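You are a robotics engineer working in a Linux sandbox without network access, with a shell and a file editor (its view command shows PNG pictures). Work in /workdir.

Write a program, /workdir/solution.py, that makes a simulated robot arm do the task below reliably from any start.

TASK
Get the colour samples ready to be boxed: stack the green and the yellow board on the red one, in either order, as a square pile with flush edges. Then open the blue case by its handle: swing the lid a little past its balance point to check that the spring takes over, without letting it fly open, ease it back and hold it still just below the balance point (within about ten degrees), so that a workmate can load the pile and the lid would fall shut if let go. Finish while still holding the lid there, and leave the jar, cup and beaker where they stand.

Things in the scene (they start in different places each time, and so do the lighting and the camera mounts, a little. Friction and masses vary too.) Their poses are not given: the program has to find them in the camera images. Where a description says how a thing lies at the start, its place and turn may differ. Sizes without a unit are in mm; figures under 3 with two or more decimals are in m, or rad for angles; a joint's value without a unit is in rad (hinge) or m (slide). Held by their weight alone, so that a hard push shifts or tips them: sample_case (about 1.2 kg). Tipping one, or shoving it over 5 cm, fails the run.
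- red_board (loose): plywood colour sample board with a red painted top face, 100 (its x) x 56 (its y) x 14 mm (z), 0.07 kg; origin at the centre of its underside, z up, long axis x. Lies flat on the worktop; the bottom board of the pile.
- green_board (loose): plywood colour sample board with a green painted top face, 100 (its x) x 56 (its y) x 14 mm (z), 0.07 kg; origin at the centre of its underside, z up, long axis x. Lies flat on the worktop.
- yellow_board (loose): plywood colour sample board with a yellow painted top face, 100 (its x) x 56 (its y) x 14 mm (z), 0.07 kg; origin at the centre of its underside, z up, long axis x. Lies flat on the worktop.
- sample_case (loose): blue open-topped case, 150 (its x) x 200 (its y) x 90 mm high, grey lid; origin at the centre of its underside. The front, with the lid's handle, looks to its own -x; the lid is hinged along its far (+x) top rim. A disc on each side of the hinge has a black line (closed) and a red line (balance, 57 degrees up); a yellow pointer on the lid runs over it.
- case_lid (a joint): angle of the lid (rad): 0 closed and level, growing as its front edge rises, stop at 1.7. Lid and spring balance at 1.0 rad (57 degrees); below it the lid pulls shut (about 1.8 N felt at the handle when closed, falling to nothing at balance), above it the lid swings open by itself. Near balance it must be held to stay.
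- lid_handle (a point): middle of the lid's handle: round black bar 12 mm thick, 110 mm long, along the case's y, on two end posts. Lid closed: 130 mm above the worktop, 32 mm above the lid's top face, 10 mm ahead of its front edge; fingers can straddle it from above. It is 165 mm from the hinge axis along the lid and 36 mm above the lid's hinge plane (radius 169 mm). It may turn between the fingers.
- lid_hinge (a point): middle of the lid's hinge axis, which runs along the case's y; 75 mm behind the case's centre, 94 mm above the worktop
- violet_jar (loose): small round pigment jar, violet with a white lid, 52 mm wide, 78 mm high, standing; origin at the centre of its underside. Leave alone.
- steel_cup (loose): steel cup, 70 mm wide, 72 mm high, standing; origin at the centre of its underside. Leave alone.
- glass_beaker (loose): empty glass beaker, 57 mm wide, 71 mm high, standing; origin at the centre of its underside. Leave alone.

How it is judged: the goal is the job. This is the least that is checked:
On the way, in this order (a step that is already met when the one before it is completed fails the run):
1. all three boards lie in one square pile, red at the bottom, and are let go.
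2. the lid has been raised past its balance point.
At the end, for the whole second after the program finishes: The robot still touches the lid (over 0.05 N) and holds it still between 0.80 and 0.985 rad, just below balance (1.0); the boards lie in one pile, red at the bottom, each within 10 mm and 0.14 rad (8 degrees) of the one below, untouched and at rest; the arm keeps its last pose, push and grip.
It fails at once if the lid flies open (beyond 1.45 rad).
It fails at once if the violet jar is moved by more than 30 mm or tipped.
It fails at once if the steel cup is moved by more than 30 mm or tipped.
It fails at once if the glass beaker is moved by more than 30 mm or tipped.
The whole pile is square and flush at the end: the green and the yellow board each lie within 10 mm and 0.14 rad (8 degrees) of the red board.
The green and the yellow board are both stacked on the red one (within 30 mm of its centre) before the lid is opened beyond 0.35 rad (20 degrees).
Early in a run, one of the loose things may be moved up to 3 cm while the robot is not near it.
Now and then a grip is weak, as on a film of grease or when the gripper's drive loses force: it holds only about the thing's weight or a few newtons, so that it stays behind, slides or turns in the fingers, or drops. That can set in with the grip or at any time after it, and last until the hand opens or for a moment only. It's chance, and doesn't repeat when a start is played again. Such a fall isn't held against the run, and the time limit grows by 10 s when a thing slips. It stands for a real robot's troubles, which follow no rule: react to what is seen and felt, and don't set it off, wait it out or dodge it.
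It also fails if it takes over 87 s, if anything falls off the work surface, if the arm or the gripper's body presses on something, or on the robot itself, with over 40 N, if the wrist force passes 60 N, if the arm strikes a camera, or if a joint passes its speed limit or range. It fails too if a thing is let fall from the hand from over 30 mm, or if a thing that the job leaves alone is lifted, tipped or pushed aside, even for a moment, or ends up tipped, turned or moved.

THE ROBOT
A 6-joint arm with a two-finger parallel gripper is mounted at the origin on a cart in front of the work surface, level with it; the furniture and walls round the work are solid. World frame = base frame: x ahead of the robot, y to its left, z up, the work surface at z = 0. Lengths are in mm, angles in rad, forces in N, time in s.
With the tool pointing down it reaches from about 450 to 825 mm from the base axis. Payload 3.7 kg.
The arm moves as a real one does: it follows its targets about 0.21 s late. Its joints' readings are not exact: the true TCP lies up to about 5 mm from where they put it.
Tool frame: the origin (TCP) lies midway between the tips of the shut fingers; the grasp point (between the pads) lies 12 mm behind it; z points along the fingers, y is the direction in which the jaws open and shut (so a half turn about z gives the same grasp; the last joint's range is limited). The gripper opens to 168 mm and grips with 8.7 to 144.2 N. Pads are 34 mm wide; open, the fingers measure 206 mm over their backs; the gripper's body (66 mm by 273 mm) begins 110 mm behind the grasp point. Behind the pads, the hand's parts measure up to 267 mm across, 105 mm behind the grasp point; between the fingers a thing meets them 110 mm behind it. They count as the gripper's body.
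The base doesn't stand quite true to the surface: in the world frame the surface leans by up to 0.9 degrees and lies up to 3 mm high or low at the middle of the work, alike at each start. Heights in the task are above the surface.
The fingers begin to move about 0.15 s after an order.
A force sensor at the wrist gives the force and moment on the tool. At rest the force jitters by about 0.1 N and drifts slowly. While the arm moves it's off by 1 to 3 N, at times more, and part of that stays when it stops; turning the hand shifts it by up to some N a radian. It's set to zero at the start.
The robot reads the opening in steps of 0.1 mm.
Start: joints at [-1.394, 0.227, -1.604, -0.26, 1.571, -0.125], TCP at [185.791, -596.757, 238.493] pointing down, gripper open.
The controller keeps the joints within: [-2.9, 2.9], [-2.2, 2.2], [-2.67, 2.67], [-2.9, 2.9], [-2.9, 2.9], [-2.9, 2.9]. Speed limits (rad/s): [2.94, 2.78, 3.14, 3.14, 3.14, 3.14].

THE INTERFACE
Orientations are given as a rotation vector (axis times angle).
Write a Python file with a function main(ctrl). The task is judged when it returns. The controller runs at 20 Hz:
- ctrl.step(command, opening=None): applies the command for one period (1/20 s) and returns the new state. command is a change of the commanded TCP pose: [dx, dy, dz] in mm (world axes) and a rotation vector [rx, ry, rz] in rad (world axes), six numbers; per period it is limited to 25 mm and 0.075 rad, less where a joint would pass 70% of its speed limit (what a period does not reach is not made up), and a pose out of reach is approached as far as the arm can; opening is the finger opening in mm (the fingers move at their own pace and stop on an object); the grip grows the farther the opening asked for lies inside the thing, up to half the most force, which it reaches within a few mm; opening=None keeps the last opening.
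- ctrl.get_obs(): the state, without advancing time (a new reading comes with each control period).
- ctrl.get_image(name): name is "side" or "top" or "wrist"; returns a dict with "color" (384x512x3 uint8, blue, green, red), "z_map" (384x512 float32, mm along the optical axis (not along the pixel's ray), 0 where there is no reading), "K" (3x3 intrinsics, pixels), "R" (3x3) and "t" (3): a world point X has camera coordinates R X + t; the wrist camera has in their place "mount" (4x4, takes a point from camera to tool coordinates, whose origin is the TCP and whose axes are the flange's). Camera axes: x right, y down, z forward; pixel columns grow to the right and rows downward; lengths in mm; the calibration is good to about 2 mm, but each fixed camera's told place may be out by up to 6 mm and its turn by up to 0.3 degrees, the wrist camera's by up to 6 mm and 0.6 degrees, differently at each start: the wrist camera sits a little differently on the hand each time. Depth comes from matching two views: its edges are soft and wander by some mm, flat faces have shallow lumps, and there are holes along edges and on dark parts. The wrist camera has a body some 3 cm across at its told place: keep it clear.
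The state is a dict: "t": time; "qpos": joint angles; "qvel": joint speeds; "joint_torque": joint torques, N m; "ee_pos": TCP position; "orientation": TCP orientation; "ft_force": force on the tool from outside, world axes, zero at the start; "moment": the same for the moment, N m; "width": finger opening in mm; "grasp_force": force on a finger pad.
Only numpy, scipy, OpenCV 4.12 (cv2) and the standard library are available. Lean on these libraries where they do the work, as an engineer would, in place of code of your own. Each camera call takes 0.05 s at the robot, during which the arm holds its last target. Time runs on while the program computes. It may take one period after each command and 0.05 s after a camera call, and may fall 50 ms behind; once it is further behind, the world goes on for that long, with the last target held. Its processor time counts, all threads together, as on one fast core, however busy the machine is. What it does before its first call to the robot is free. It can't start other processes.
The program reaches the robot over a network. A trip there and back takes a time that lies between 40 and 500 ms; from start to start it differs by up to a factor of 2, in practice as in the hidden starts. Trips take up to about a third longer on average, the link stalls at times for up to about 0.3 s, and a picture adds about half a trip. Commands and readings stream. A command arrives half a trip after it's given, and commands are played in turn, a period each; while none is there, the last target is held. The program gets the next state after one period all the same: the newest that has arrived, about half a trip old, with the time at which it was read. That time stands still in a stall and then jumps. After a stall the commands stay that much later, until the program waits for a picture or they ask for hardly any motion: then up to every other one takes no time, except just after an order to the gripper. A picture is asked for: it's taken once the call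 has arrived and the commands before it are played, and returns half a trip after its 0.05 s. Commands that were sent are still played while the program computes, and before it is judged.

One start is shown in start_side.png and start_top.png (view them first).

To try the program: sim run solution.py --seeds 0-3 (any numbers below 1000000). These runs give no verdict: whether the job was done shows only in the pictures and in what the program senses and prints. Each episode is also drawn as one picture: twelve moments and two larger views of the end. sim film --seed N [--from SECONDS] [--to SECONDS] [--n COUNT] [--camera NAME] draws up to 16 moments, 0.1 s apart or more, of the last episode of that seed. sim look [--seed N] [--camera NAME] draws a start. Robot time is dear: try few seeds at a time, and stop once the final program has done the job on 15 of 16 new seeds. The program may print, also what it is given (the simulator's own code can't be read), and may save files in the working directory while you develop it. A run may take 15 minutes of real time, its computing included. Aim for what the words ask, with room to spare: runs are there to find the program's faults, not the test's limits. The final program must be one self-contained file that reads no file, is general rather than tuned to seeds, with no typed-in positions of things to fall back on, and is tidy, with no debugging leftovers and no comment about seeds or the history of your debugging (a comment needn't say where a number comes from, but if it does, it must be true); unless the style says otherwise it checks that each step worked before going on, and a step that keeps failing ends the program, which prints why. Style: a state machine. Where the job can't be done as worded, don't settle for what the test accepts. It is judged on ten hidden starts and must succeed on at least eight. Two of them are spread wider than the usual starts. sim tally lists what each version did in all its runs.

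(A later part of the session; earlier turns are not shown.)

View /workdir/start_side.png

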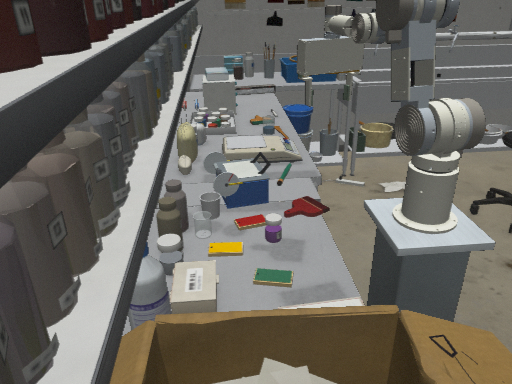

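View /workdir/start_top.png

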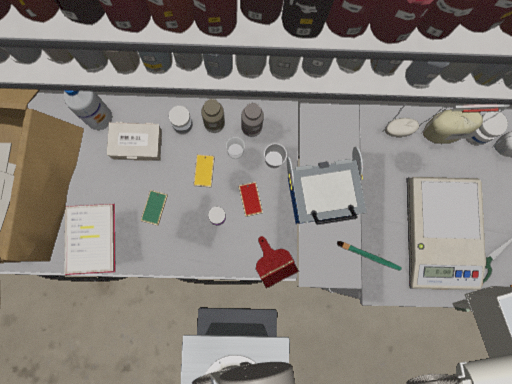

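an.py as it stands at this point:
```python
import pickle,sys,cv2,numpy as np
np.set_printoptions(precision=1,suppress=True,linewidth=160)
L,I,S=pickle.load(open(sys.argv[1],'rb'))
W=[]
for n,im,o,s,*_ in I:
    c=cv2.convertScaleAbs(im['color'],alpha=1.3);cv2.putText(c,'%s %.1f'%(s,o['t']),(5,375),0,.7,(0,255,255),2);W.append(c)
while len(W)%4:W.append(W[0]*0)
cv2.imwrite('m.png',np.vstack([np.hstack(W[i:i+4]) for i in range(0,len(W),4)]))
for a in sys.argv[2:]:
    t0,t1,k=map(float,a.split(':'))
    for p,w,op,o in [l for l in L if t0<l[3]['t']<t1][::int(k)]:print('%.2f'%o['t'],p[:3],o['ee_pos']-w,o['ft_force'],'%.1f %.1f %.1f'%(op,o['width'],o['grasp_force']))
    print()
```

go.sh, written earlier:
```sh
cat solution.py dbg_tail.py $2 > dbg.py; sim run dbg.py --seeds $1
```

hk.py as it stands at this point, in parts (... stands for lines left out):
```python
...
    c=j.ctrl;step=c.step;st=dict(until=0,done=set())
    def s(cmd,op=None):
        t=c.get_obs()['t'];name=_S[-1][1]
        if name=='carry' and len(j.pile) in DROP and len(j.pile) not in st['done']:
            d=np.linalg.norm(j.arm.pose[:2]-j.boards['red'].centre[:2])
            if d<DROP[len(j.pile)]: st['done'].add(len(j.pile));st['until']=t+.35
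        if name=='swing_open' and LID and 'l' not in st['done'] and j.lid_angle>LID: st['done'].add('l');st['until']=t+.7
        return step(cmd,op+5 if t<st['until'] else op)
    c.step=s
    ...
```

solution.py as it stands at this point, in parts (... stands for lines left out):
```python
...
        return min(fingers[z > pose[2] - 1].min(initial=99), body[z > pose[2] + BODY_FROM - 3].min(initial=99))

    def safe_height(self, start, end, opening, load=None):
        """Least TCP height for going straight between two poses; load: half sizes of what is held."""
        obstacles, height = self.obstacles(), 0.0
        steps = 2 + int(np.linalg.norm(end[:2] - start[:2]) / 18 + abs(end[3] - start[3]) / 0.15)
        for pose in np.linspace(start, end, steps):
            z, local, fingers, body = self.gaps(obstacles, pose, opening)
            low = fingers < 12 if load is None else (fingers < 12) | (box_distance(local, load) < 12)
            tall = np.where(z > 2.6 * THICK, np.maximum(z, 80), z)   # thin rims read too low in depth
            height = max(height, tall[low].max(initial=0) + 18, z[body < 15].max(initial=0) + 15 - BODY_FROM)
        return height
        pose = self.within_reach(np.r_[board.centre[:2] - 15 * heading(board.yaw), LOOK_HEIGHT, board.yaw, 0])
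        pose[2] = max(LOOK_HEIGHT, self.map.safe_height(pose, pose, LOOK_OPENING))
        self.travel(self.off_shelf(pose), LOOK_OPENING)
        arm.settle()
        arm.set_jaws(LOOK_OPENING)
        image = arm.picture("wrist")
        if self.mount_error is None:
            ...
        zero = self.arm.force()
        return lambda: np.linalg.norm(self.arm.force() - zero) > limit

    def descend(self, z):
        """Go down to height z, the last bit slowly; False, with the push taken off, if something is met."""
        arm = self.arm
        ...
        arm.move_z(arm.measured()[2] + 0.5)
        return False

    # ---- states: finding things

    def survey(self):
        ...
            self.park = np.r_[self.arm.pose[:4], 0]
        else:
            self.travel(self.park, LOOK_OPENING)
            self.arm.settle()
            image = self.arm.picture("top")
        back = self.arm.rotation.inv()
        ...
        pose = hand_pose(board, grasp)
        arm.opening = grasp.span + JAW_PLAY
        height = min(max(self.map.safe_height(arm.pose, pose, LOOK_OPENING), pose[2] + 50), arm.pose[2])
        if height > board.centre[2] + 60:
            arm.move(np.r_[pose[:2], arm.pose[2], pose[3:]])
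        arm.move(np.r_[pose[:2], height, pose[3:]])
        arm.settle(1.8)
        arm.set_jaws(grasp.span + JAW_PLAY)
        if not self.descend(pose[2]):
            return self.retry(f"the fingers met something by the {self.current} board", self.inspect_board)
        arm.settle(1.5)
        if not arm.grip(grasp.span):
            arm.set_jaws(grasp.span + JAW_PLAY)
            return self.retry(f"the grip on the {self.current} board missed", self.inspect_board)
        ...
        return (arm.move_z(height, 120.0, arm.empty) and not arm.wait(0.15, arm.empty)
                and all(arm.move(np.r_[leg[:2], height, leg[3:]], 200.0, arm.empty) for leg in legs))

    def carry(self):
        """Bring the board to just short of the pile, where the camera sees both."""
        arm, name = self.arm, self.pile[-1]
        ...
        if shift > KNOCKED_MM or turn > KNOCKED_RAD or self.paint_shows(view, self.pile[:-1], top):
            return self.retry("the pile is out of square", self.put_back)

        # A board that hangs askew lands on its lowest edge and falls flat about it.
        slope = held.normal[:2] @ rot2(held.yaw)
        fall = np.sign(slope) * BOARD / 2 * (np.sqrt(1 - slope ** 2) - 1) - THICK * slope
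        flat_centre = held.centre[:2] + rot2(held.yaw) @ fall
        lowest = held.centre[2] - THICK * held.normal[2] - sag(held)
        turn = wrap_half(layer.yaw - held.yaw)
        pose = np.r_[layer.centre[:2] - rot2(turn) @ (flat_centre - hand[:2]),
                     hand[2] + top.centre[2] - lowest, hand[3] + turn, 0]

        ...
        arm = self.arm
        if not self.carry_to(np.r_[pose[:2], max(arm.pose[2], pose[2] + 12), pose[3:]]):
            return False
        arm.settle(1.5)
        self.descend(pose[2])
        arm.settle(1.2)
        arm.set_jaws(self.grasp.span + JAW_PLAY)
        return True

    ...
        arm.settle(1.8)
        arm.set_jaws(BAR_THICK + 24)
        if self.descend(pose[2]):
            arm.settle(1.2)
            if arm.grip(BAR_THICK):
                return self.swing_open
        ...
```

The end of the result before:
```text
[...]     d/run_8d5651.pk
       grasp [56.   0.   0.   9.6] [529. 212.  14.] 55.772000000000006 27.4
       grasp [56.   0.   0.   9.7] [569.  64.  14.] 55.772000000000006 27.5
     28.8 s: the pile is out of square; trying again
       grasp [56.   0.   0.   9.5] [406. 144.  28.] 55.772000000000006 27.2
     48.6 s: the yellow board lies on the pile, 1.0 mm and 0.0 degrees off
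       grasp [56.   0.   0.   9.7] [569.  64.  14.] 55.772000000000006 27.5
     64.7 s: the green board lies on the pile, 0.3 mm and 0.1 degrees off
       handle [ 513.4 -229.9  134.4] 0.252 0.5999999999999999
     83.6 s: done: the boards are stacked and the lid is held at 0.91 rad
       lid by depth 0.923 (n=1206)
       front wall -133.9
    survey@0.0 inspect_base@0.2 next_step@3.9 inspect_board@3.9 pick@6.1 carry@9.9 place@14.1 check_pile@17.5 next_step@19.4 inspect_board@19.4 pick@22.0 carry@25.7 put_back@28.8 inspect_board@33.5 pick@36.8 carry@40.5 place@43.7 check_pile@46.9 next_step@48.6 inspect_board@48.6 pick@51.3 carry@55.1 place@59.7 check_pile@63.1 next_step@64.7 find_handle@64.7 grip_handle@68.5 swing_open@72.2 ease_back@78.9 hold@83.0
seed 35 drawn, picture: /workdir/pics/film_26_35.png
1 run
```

```bash
cd /workdir; python3 an.py d/run_054471.pk 59.8:64.5:3; cp m.png m2.png;  python3 an.py d/run_684fbb.pk
```

View /workdir/m2.png

View /workdir/m.png

```text
59.81 [ 463.9 -280.8  115. ] [ 0.1 -0.5  0.5] [ 0.2  0.2 -0.2] 11.2 15.9 0.0
59.97 [ 463.9 -280.8  115. ] [-0.  -0.5  0.5] [-0.4 -0.7  0.2] 11.2 11.7 16.7
60.12 [ 463.9 -280.8  115. ] [-0.  -0.5  0.5] [-0.5 -0.7  0.3] 11.2 11.7 17.6
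60.27 [ 464.  -280.8  115.4] [-0.1 -0.5  0.2] [-0.4 -0.8  0.3] 11.2 11.7 17.6
60.41 [ 464.5 -280.8  116.9] [-0.6 -0.5 -1.4] [-0.8 -0.2  0.4] 11.2 11.7 17.6
60.56 [ 465.5 -280.9  119.8] [-1.4 -0.1 -4.2] [-0.5 -1.8 -0.7] 11.2 11.7 17.5
60.72 [ 467.  -280.9  123.7] [-2.3  0.4 -6.5] [ 0.5 -1.1 -3.5] 11.2 11.5 17.5
60.86 [ 468.9 -281.   128.7] [-3.2  0.5 -8.3] [-1.1  1.3 -2.8] 11.2 11.5 17.5
61.02 [ 471.5 -281.1  134.6] [-4.1  0.2 -9.6] [-1.6  1.7 -3.5] 11.2 11.5 17.6
61.17 [ 474.6 -281.2  141.3] [ -5.1   0.  -11. ] [-1.9  1.8 -2.2] 11.2 11.7 17.7
61.31 [ 478.5 -281.4  148.6] [ -6.4  -0.1 -12.6] [-1.8  1.3 -2.5] 16.2 11.7 17.7
61.47 [ 483.  -281.6  156.4] [ -7.5  -0.2 -13.3] [-2.1  0.7 -2.1] 16.2 11.7 17.8
61.62 [ 488.2 -281.8  164.6] [ -8.5  -0.3 -13.6] [-2.   0.6 -0.9] 16.2 15.8 1.0
61.77 [ 494.1 -282.   173. ] [ -9.9  -0.5 -14.1] [-3.1  0.3 -1.4] 16.2 16.2 1.3
61.89 [ 500.6 -282.3  181.4] [-12.1  -0.5 -15.7] [-2.4  0.4 -1.2] 16.2 16.2 1.3
62.07 [ 507.8 -282.6  189.8] [-12.1  -0.8 -13.3] [-2.5  0.9 -0. ] 11.2 16.2 1.3
62.20 [ 515.5 -282.9  198. ] [-13.9  -0.8 -13.7] [-2.5  0.9 -1.2] 11.2 16.2 1.2
62.36 [ 523.7 -283.2  205.9] [-14.4  -0.8 -12.7] [-2.3  1.3  0.3] 11.2 11.8 7.3
62.51 [ 532.2 -283.5  213.3] [-18.8  -0.5 -16.6] [-2.3  0.6 -3.3] 11.2 11.5 18.0
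62.66 [ 541.  -283.9  220.1] [-20.9  -0.3 -15.1] [-0.9  0.1 -0.6] 11.2 11.5 18.0
62.82 [ 549.8 -284.3  226.4] [-21.6  -0.5 -14.2] [-2.1  0.9 -0.8] 11.2 11.5 18.1
62.94 [ 558.5 -284.6  232.1] [-23.4  -0.6 -14.3] [-2.5  0.4 -1.5] 11.2 11.5 18.1
63.11 [ 566.7 -284.9  236.6] [-22.3  -0.4 -12.2] [-2.5  0.1 -0.1] 11.2 11.5 18.1
63.26 [ 574.3 -285.2  240.2] [-21.2  -0.3  -9.9] [-2.8  0.4 -0.3] 11.2 11.5 18.1
63.42 [ 581.5 -285.5  243.1] [-20.7  -0.7 -11.6] [-1.7  1.2 -3.3] 11.2 11.5 18.2
63.54 [ 588.1 -285.8  245.5] [-20.5  -0.6  -9.2] [ 1.3 -0.1 -7. ] 11.2 11.5 18.2
63.70 [ 593.9 -286.   247.3] [-17.2   0.2  -3.7] [ 1.2  0.3 -4.6] 11.2 11.5 18.3
63.87 [ 598.9 -286.2  248.7] [-14.    0.3  -1.5] [-3.6 -0.7  4.1] 11.2 11.5 18.1
64.02 [ 602.8 -286.4  249.7] [-11.8   0.3  -1.2] [-3.3  0.6  4.9] 11.2 11.5 18.1
64.17 [ 605.7 -286.5  250.4] [-9.5  0.1 -1.4] [-3.2  0.4  4. ] 11.2 11.5 18.1
64.32 [ 607.2 -286.6  250.7] [-6.6 -0.  -0.6] [-3.   0.4  5.2] 11.2 11.5 18.1
64.45 [ 607.6 -286.6  250.8] [-3.7 -0.1  0.3] [-3.2  0.5  6.2] 11.2 11.5 18.1
```

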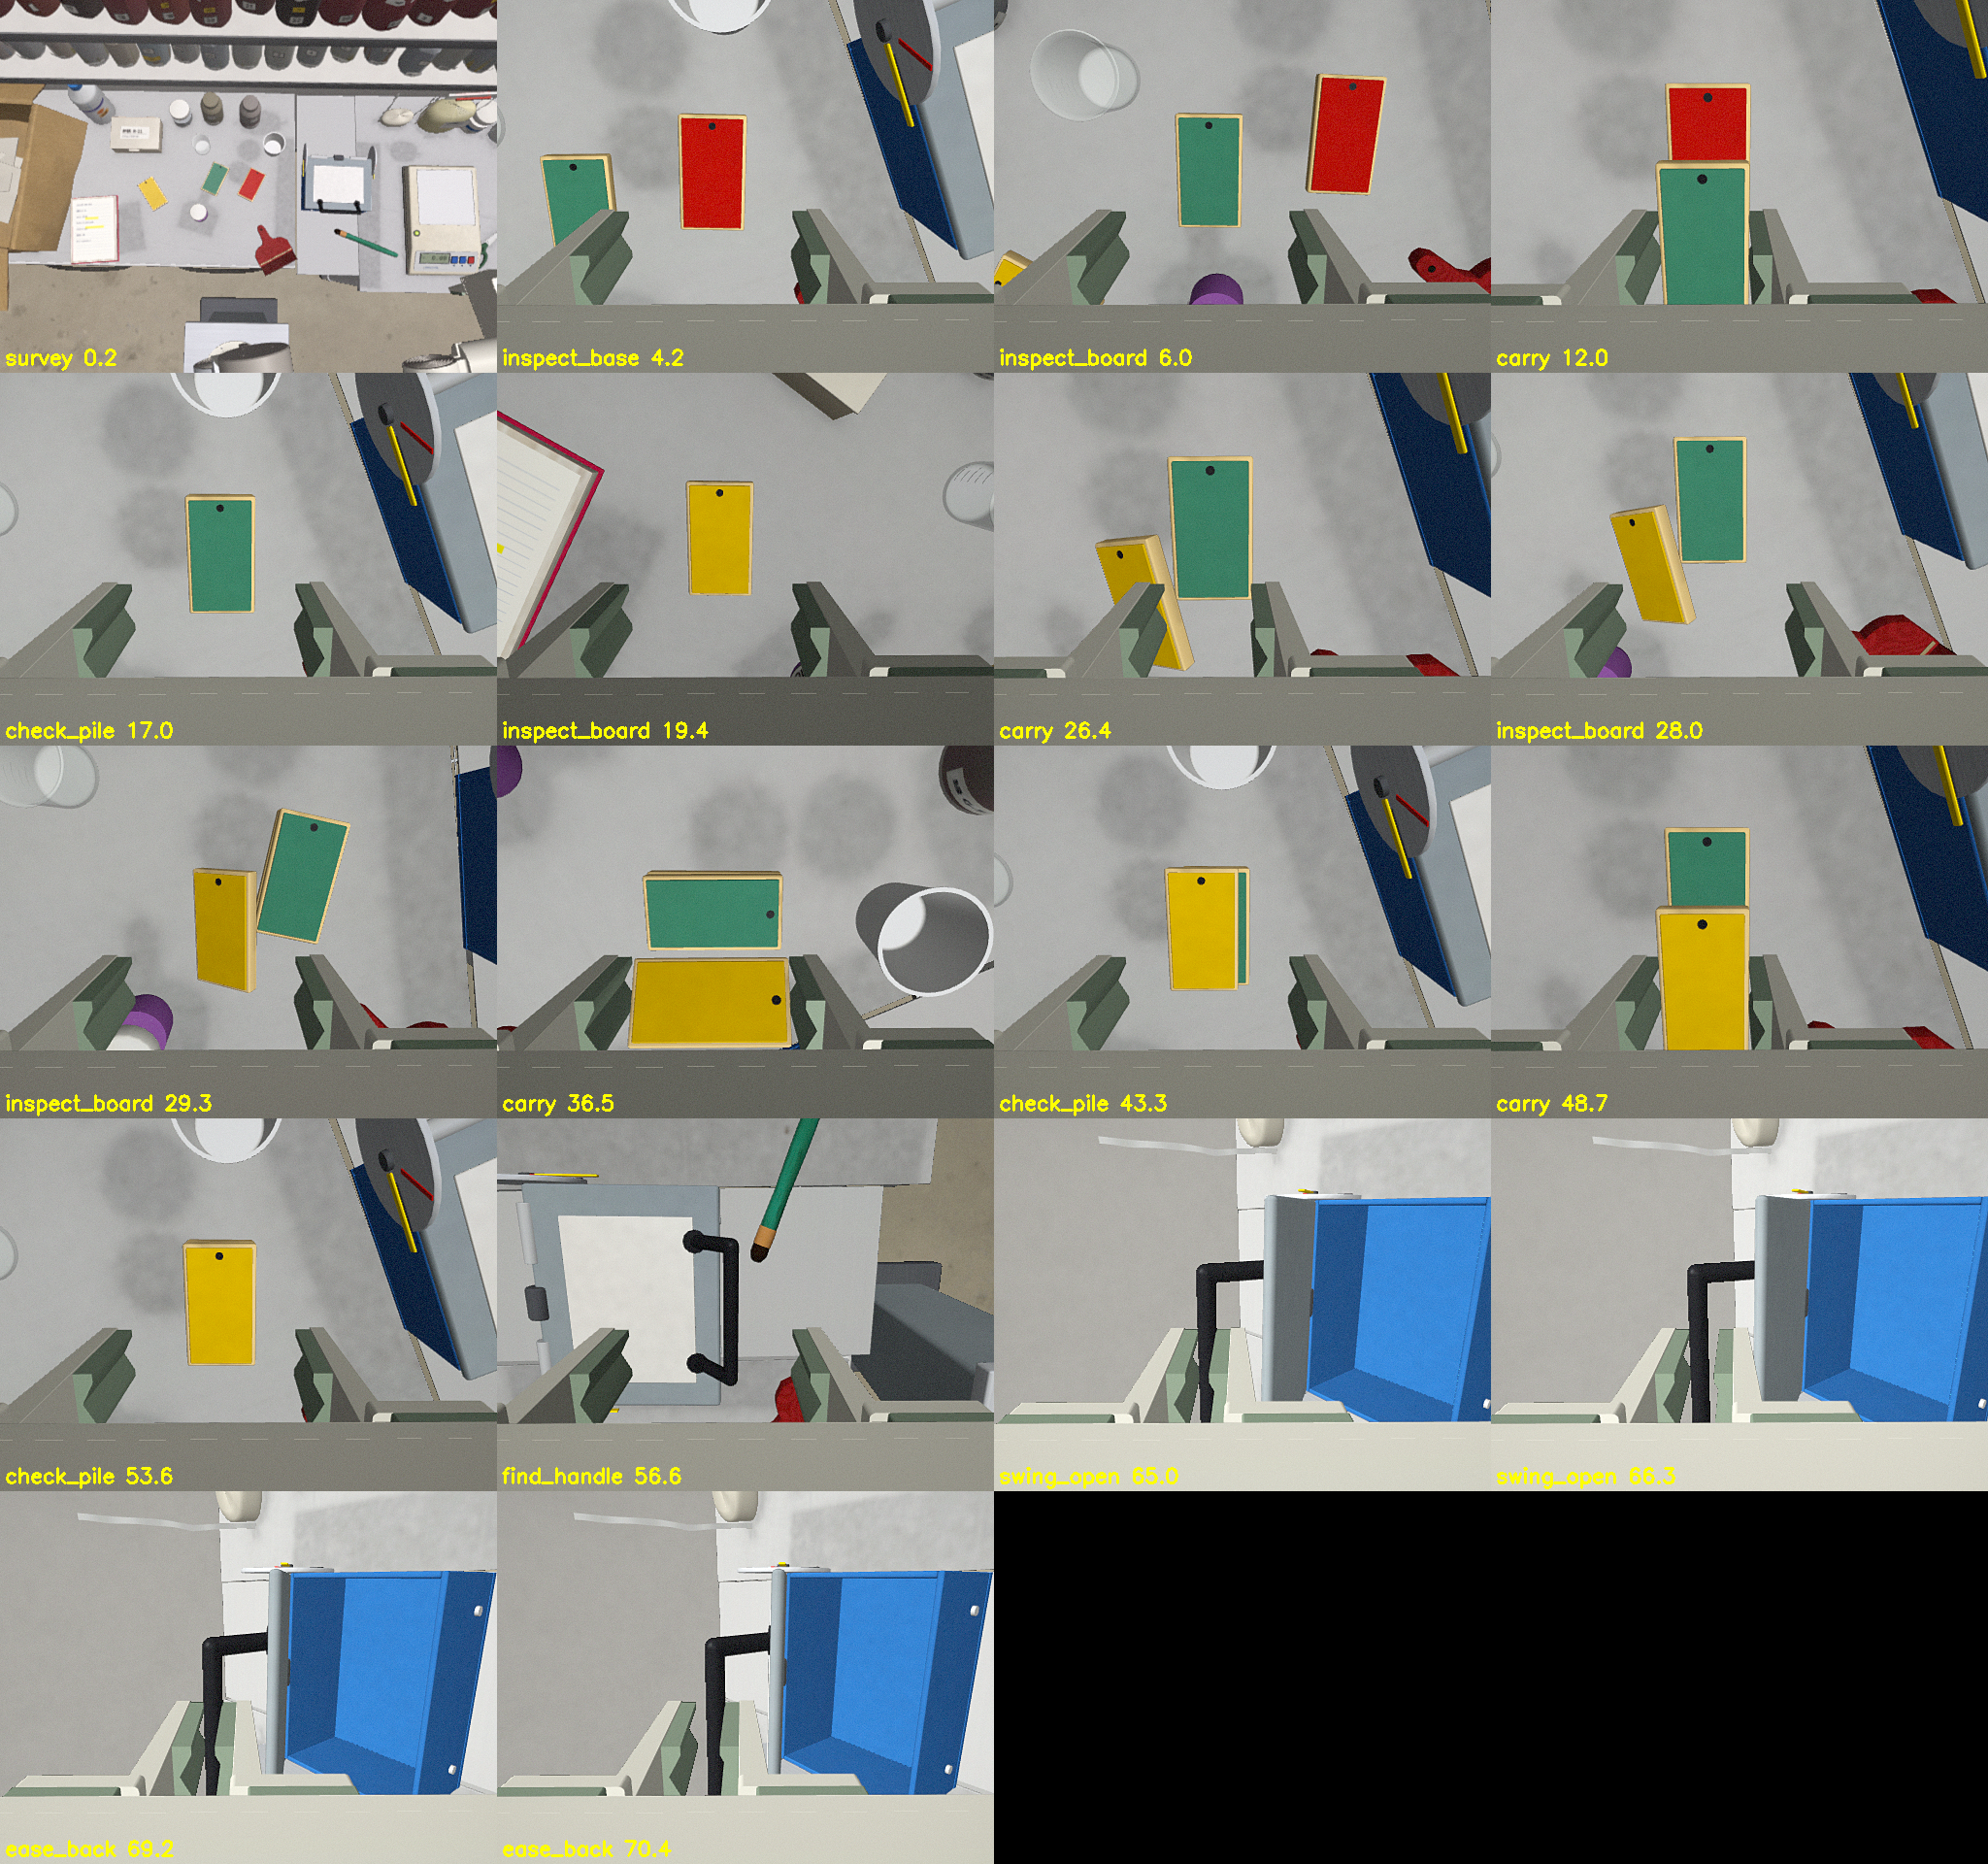

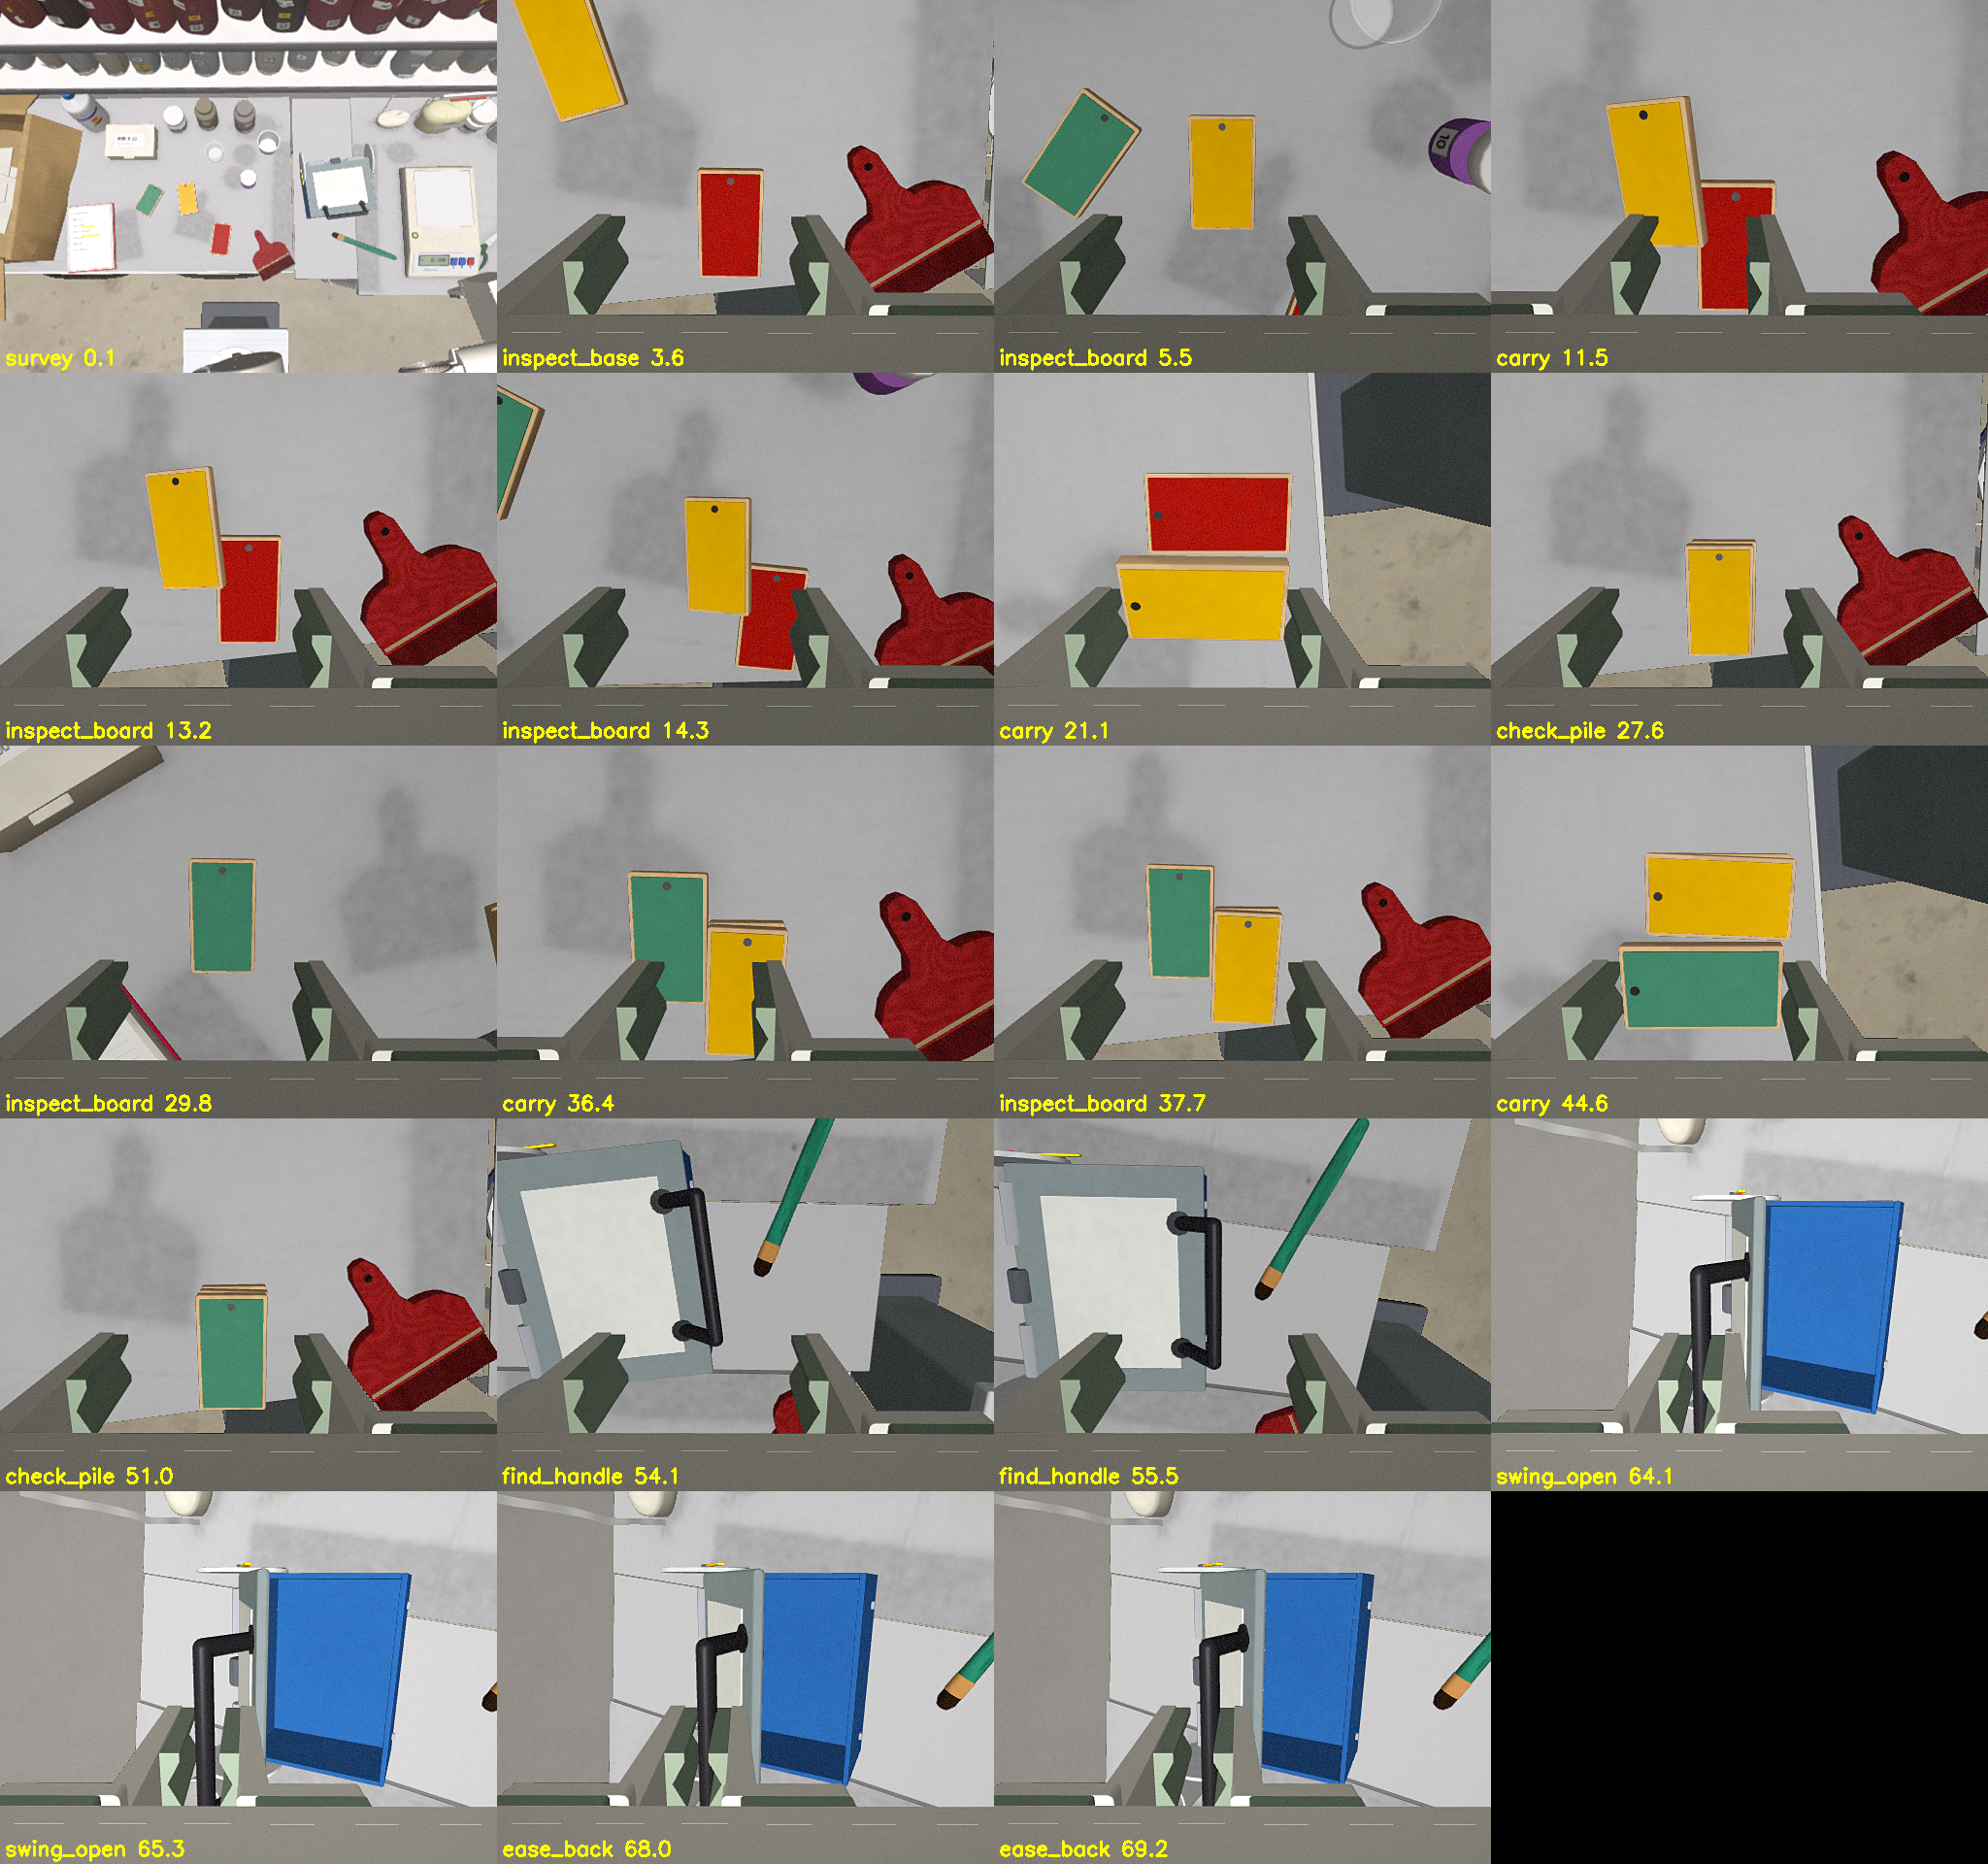

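```bash
cd /workdir; python3 - <<'E'
import pickle,glob,numpy as np
for f in glob.glob('d/run*'):
    L,I,S=pickle.load(open(f,'rb'));q=np.array([l[3]['qpos'] for l in L]);i=q[:,2].argmin();print(f,q.min(0).round(2),q.max(0).round(2),np.hypot(*L[i][3]['ee_pos'][:2]).round(),L[i][3]['ee_pos'][2].round())
s=open('solution.py').read()
def rep(a,b):
    global s
    assert s.count(a)==1,a
    s=s.replace(a,b)
def between(a,b,new):
    global s
    i=s.index(a);j=s.index(b,i);s=s[:i]+new+s[j:]
between("        # A board that hangs askew","        lowest = held","        middle = held.centre - held.normal * THICK / 2\n")
rep("(flat_centre - hand[:2])","(middle[:2] - hand[:2])")
between("    def carry(self):","            arm.settle()\n            view = self.bench_view",'''    def viewing_poses(self, top):
        """Poses within reach from which the top of the pile shows beyond or beside the held board."""
        yaw = top.yaw + self.grasp.turn
        over = top.centre[:2] + self.grasp.shift * heading(yaw)
        height = top.centre[2] + 24 + sag(self.boards[self.current])
        for offset in ((45, 0), (0, 55), (85, 0), (0, -60)):
            pose = self.within_reach(np.r_[over - rot2(yaw) @ offset, height, yaw, 0])
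            ahead, aside = (over - pose[:2]) @ rot2(yaw)
            if ahead > 35 or abs(aside) > 45:
                yield pose

    def carry(self):
        """Bring the board close to the pile, where the camera sees both."""
        arm, name = self.arm, self.pile[-1]
        top = self.boards[name]
        for pose in list(self.viewing_poses(top)):
            if not self.carry_to(pose):
                return self.recover_slip
''')
between("    def descend(self, z):","    # ---- states: finding",'''    def descend(self, z, holding=False):
        """Go down to height z, the last bit slowly.

        False, with the push taken off, if something is met or what is held slips out.
        """
        arm, met = self.arm, self.pressing(9.0)

        def stop():
            return met() or (holding and arm.empty())

        fast = holding or arm.move_z(z + 8, 150.0, stop)
        if fast and arm.move_z(z, 14.0, stop) and not arm.wait(0.45, stop):
            return True
        arm.send(np.r_[arm.pose[:2], min(arm.measured()[2] + 0.5, arm.pose[2] + 20), arm.pose[3:]])
        return False

''')
between("        arm.settle(1.5)\n        self.descend(pose[2])","        arm.settle(1.2)\n        arm.set_jaws(self.grasp",'''        arm.move_z(pose[2] + 12, 150.0, arm.empty)
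        arm.settle(1.8)
        if not arm.empty():
            self.descend(pose[2], holding=True)
        if arm.empty():
            return False
''')
rep('''            low = fingers < 12 if load is None else (fingers < 12) | (box_distance(local, load) < 12)
''','''            low = fingers < 35 if load is None else np.minimum(fingers, box_distance(local, load)) < 12
''')
rep('''        """Least TCP height for going straight between two poses; load: half sizes of what is held."""''',
'''        """Least TCP height for going straight between two poses; load: half sizes of what is held.

        The empty hand keeps a wide berth, since things may have been moved since they were mapped.
        """''')
rep('''        if height > board.centre[2] + 60:
            arm.move(np.r_[pose[:2], arm.pose[2], pose[3:]])
''','')
open('solution.py','w').write(s)
E
run(){ (echo "$2"; cat hk.py) > h.py; sh go.sh $1 h.py; }
sed -i "s/st\['until'\]=t+.7/st['until']=t+1.2/; s/name=='carry' and/name in PHASE and/; s/if d<DROP\[len(j.pile)\]:/if d<DROP[len(j.pile)] and (name=='carry' or j.arm.pose[2]<j.set_down_pose[2]+11.5):/" hk.py
run 26 "DROP={2:10};LID=0.01;ROLL=0;KNOCK=0;PHASE=['place']"; cp $(ls -t d/run* | head -1) d/a.pk
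run 30 "DROP={2:60};LID=0;ROLL=0;KNOCK=0;PHASE=['carry']"; python3 an.py d/a.pk
```

View /workdir/m.png

```text
d/run_8d5651.pk [-1.39 -0.6  -2.58 -1.21  1.57 -0.62] [ 0.24  0.53 -1.6  -0.25  2.05  0.81] 362.0 135.0
d/run_054471.pk [-1.39 -0.12 -2.44 -2.02  1.57 -1.41] [ 0.33  0.6  -1.6  -0.25  2.21  1.02] 612.0 216.0
d/run_684fbb.pk [-1.39 -0.44 -2.63 -1.23  1.57 -0.24] [ 0.36  0.6  -1.6  -0.25  1.93  1.77] 400.0 35.0
d/run_d7e91f.pk [-1.39 -0.47 -2.57 -1.17  1.57 -0.2 ] [ 0.22  0.65 -1.6  -0.25  1.8   1.08] 425.0 39.0
d/run_514896.pk [-1.39 -0.31 -2.38 -1.1   1.57 -0.25] [ 0.33  0.65 -1.6  -0.25  1.71  1.24] 481.0 39.0
d/run_3e2ad8.pk [-1.39 -0.26 -2.33 -1.11  1.57 -0.58] [ 0.39  0.75 -1.56 -0.25  1.83  0.83] 445.0 149.0
seed 26: ran (55.01 s, 0.57 s of it while the program computed)
  peaks (forces smoothed over 0.04 s; joint_speed as a share of its limit): {'wrist_N': 34.03, 'joint_speed': 0.33}
    d/run_4d8ad0.pk
       grasp [56.   0.   0.   9.7] [554. 153.  14.] 55.772000000000006 27.0
     16.9 s: the yellow board lies on the pile, 0.7 mm and 0.1 degrees off
       grasp [56.   0.   0.   9.7] [551. 275.  14.] 55.772000000000006 26.9
     31.0 s: the green board lies on the pile, 0.9 mm and 0.2 degrees off
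     34.1 s: the case has moved; trying again
       handle [ 484.9 -327.1  134.1] 0.1 0.0
       handle [ 485.5 -327.5  134.3] 0.123 0.44999999999999996
    stopped: the lid is held below balance, but the spring was not seen to take over beyond it
       lid by depth 0.914 (n=2422)
    survey@0.0 inspect_base@0.2 next_step@3.6 inspect_board@3.6 pick@5.4 carry@9.1 place@11.6 check_pile@15.1 next_step@16.9 inspect_board@16.9 pick@19.1 carry@22.5 place@25.6 check_pile@29.2 next_step@31.0 find_handle@31.0 find_handle@34.1 grip_handle@35.4 swing_open@38.9 ease_back@48.5 hold@53.0
seed 26 drawn, picture: /workdir/pics/film_27_26.png
1 run
seed 30: ran (73.89 s, 1.0 s of it while the program computed)
  peaks (forces smoothed over 0.04 s; joint_speed as a share of its limit): {'wrist_N': 8.32, 'joint_speed': 0.42}
    d/run_845245.pk
       grasp [56.   0.   0.   9.9] [602.  78.  15.] 55.918 27.9
     17.0 s: the green board lies on the pile, 0.2 mm and 0.2 degrees off
       grasp [56.   0.   0.   9.8] [550. 278.  14.] 55.918 27.9
     26.4 s: the yellow board slipped; trying again
     28.0 s: the yellow board lies off to one side; trying again
       grasp [100.    1.6   0.    6.9] [557.  32.  28.] 99.86399999999999 26.2
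     43.5 s: the yellow board is not flush; trying again
       grasp [56.   0.   0.   9.9] [583. -46.  43.] 55.918 27.8
     54.0 s: the yellow board lies on the pile, 0.5 mm and 0.2 degrees off
       handle [ 463.7 -280.8  132. ] -0.039 0.35
     67.6 s: at 1.15 rad the slack lid moves +4.0 mm
     72.5 s: done: the boards are stacked and the lid is held at 0.91 rad
       lid by depth 0.918 (n=2299)
       front wall -132.5
    survey@0.0 inspect_base@0.3 next_step@4.3 inspect_board@4.3 pick@6.1 carry@9.8 place@11.9 check_pile@15.3 next_step@17.0 inspect_board@17.0 pick@19.4 carry@23.2 recover_slip@26.4 inspect_board@26.4 inspect_board@28.0 pick@29.5 carry@34.6 place@36.8 check_pile@40.2 pick@43.5 carry@47.0 place@48.9 check_pile@52.3 next_step@54.0 find_handle@54.0 grip_handle@57.1 swing_open@60.7 ease_back@67.6 hold@71.9
seed 30 drawn, picture: /workdir/pics/film_28_30.png
1 run
```

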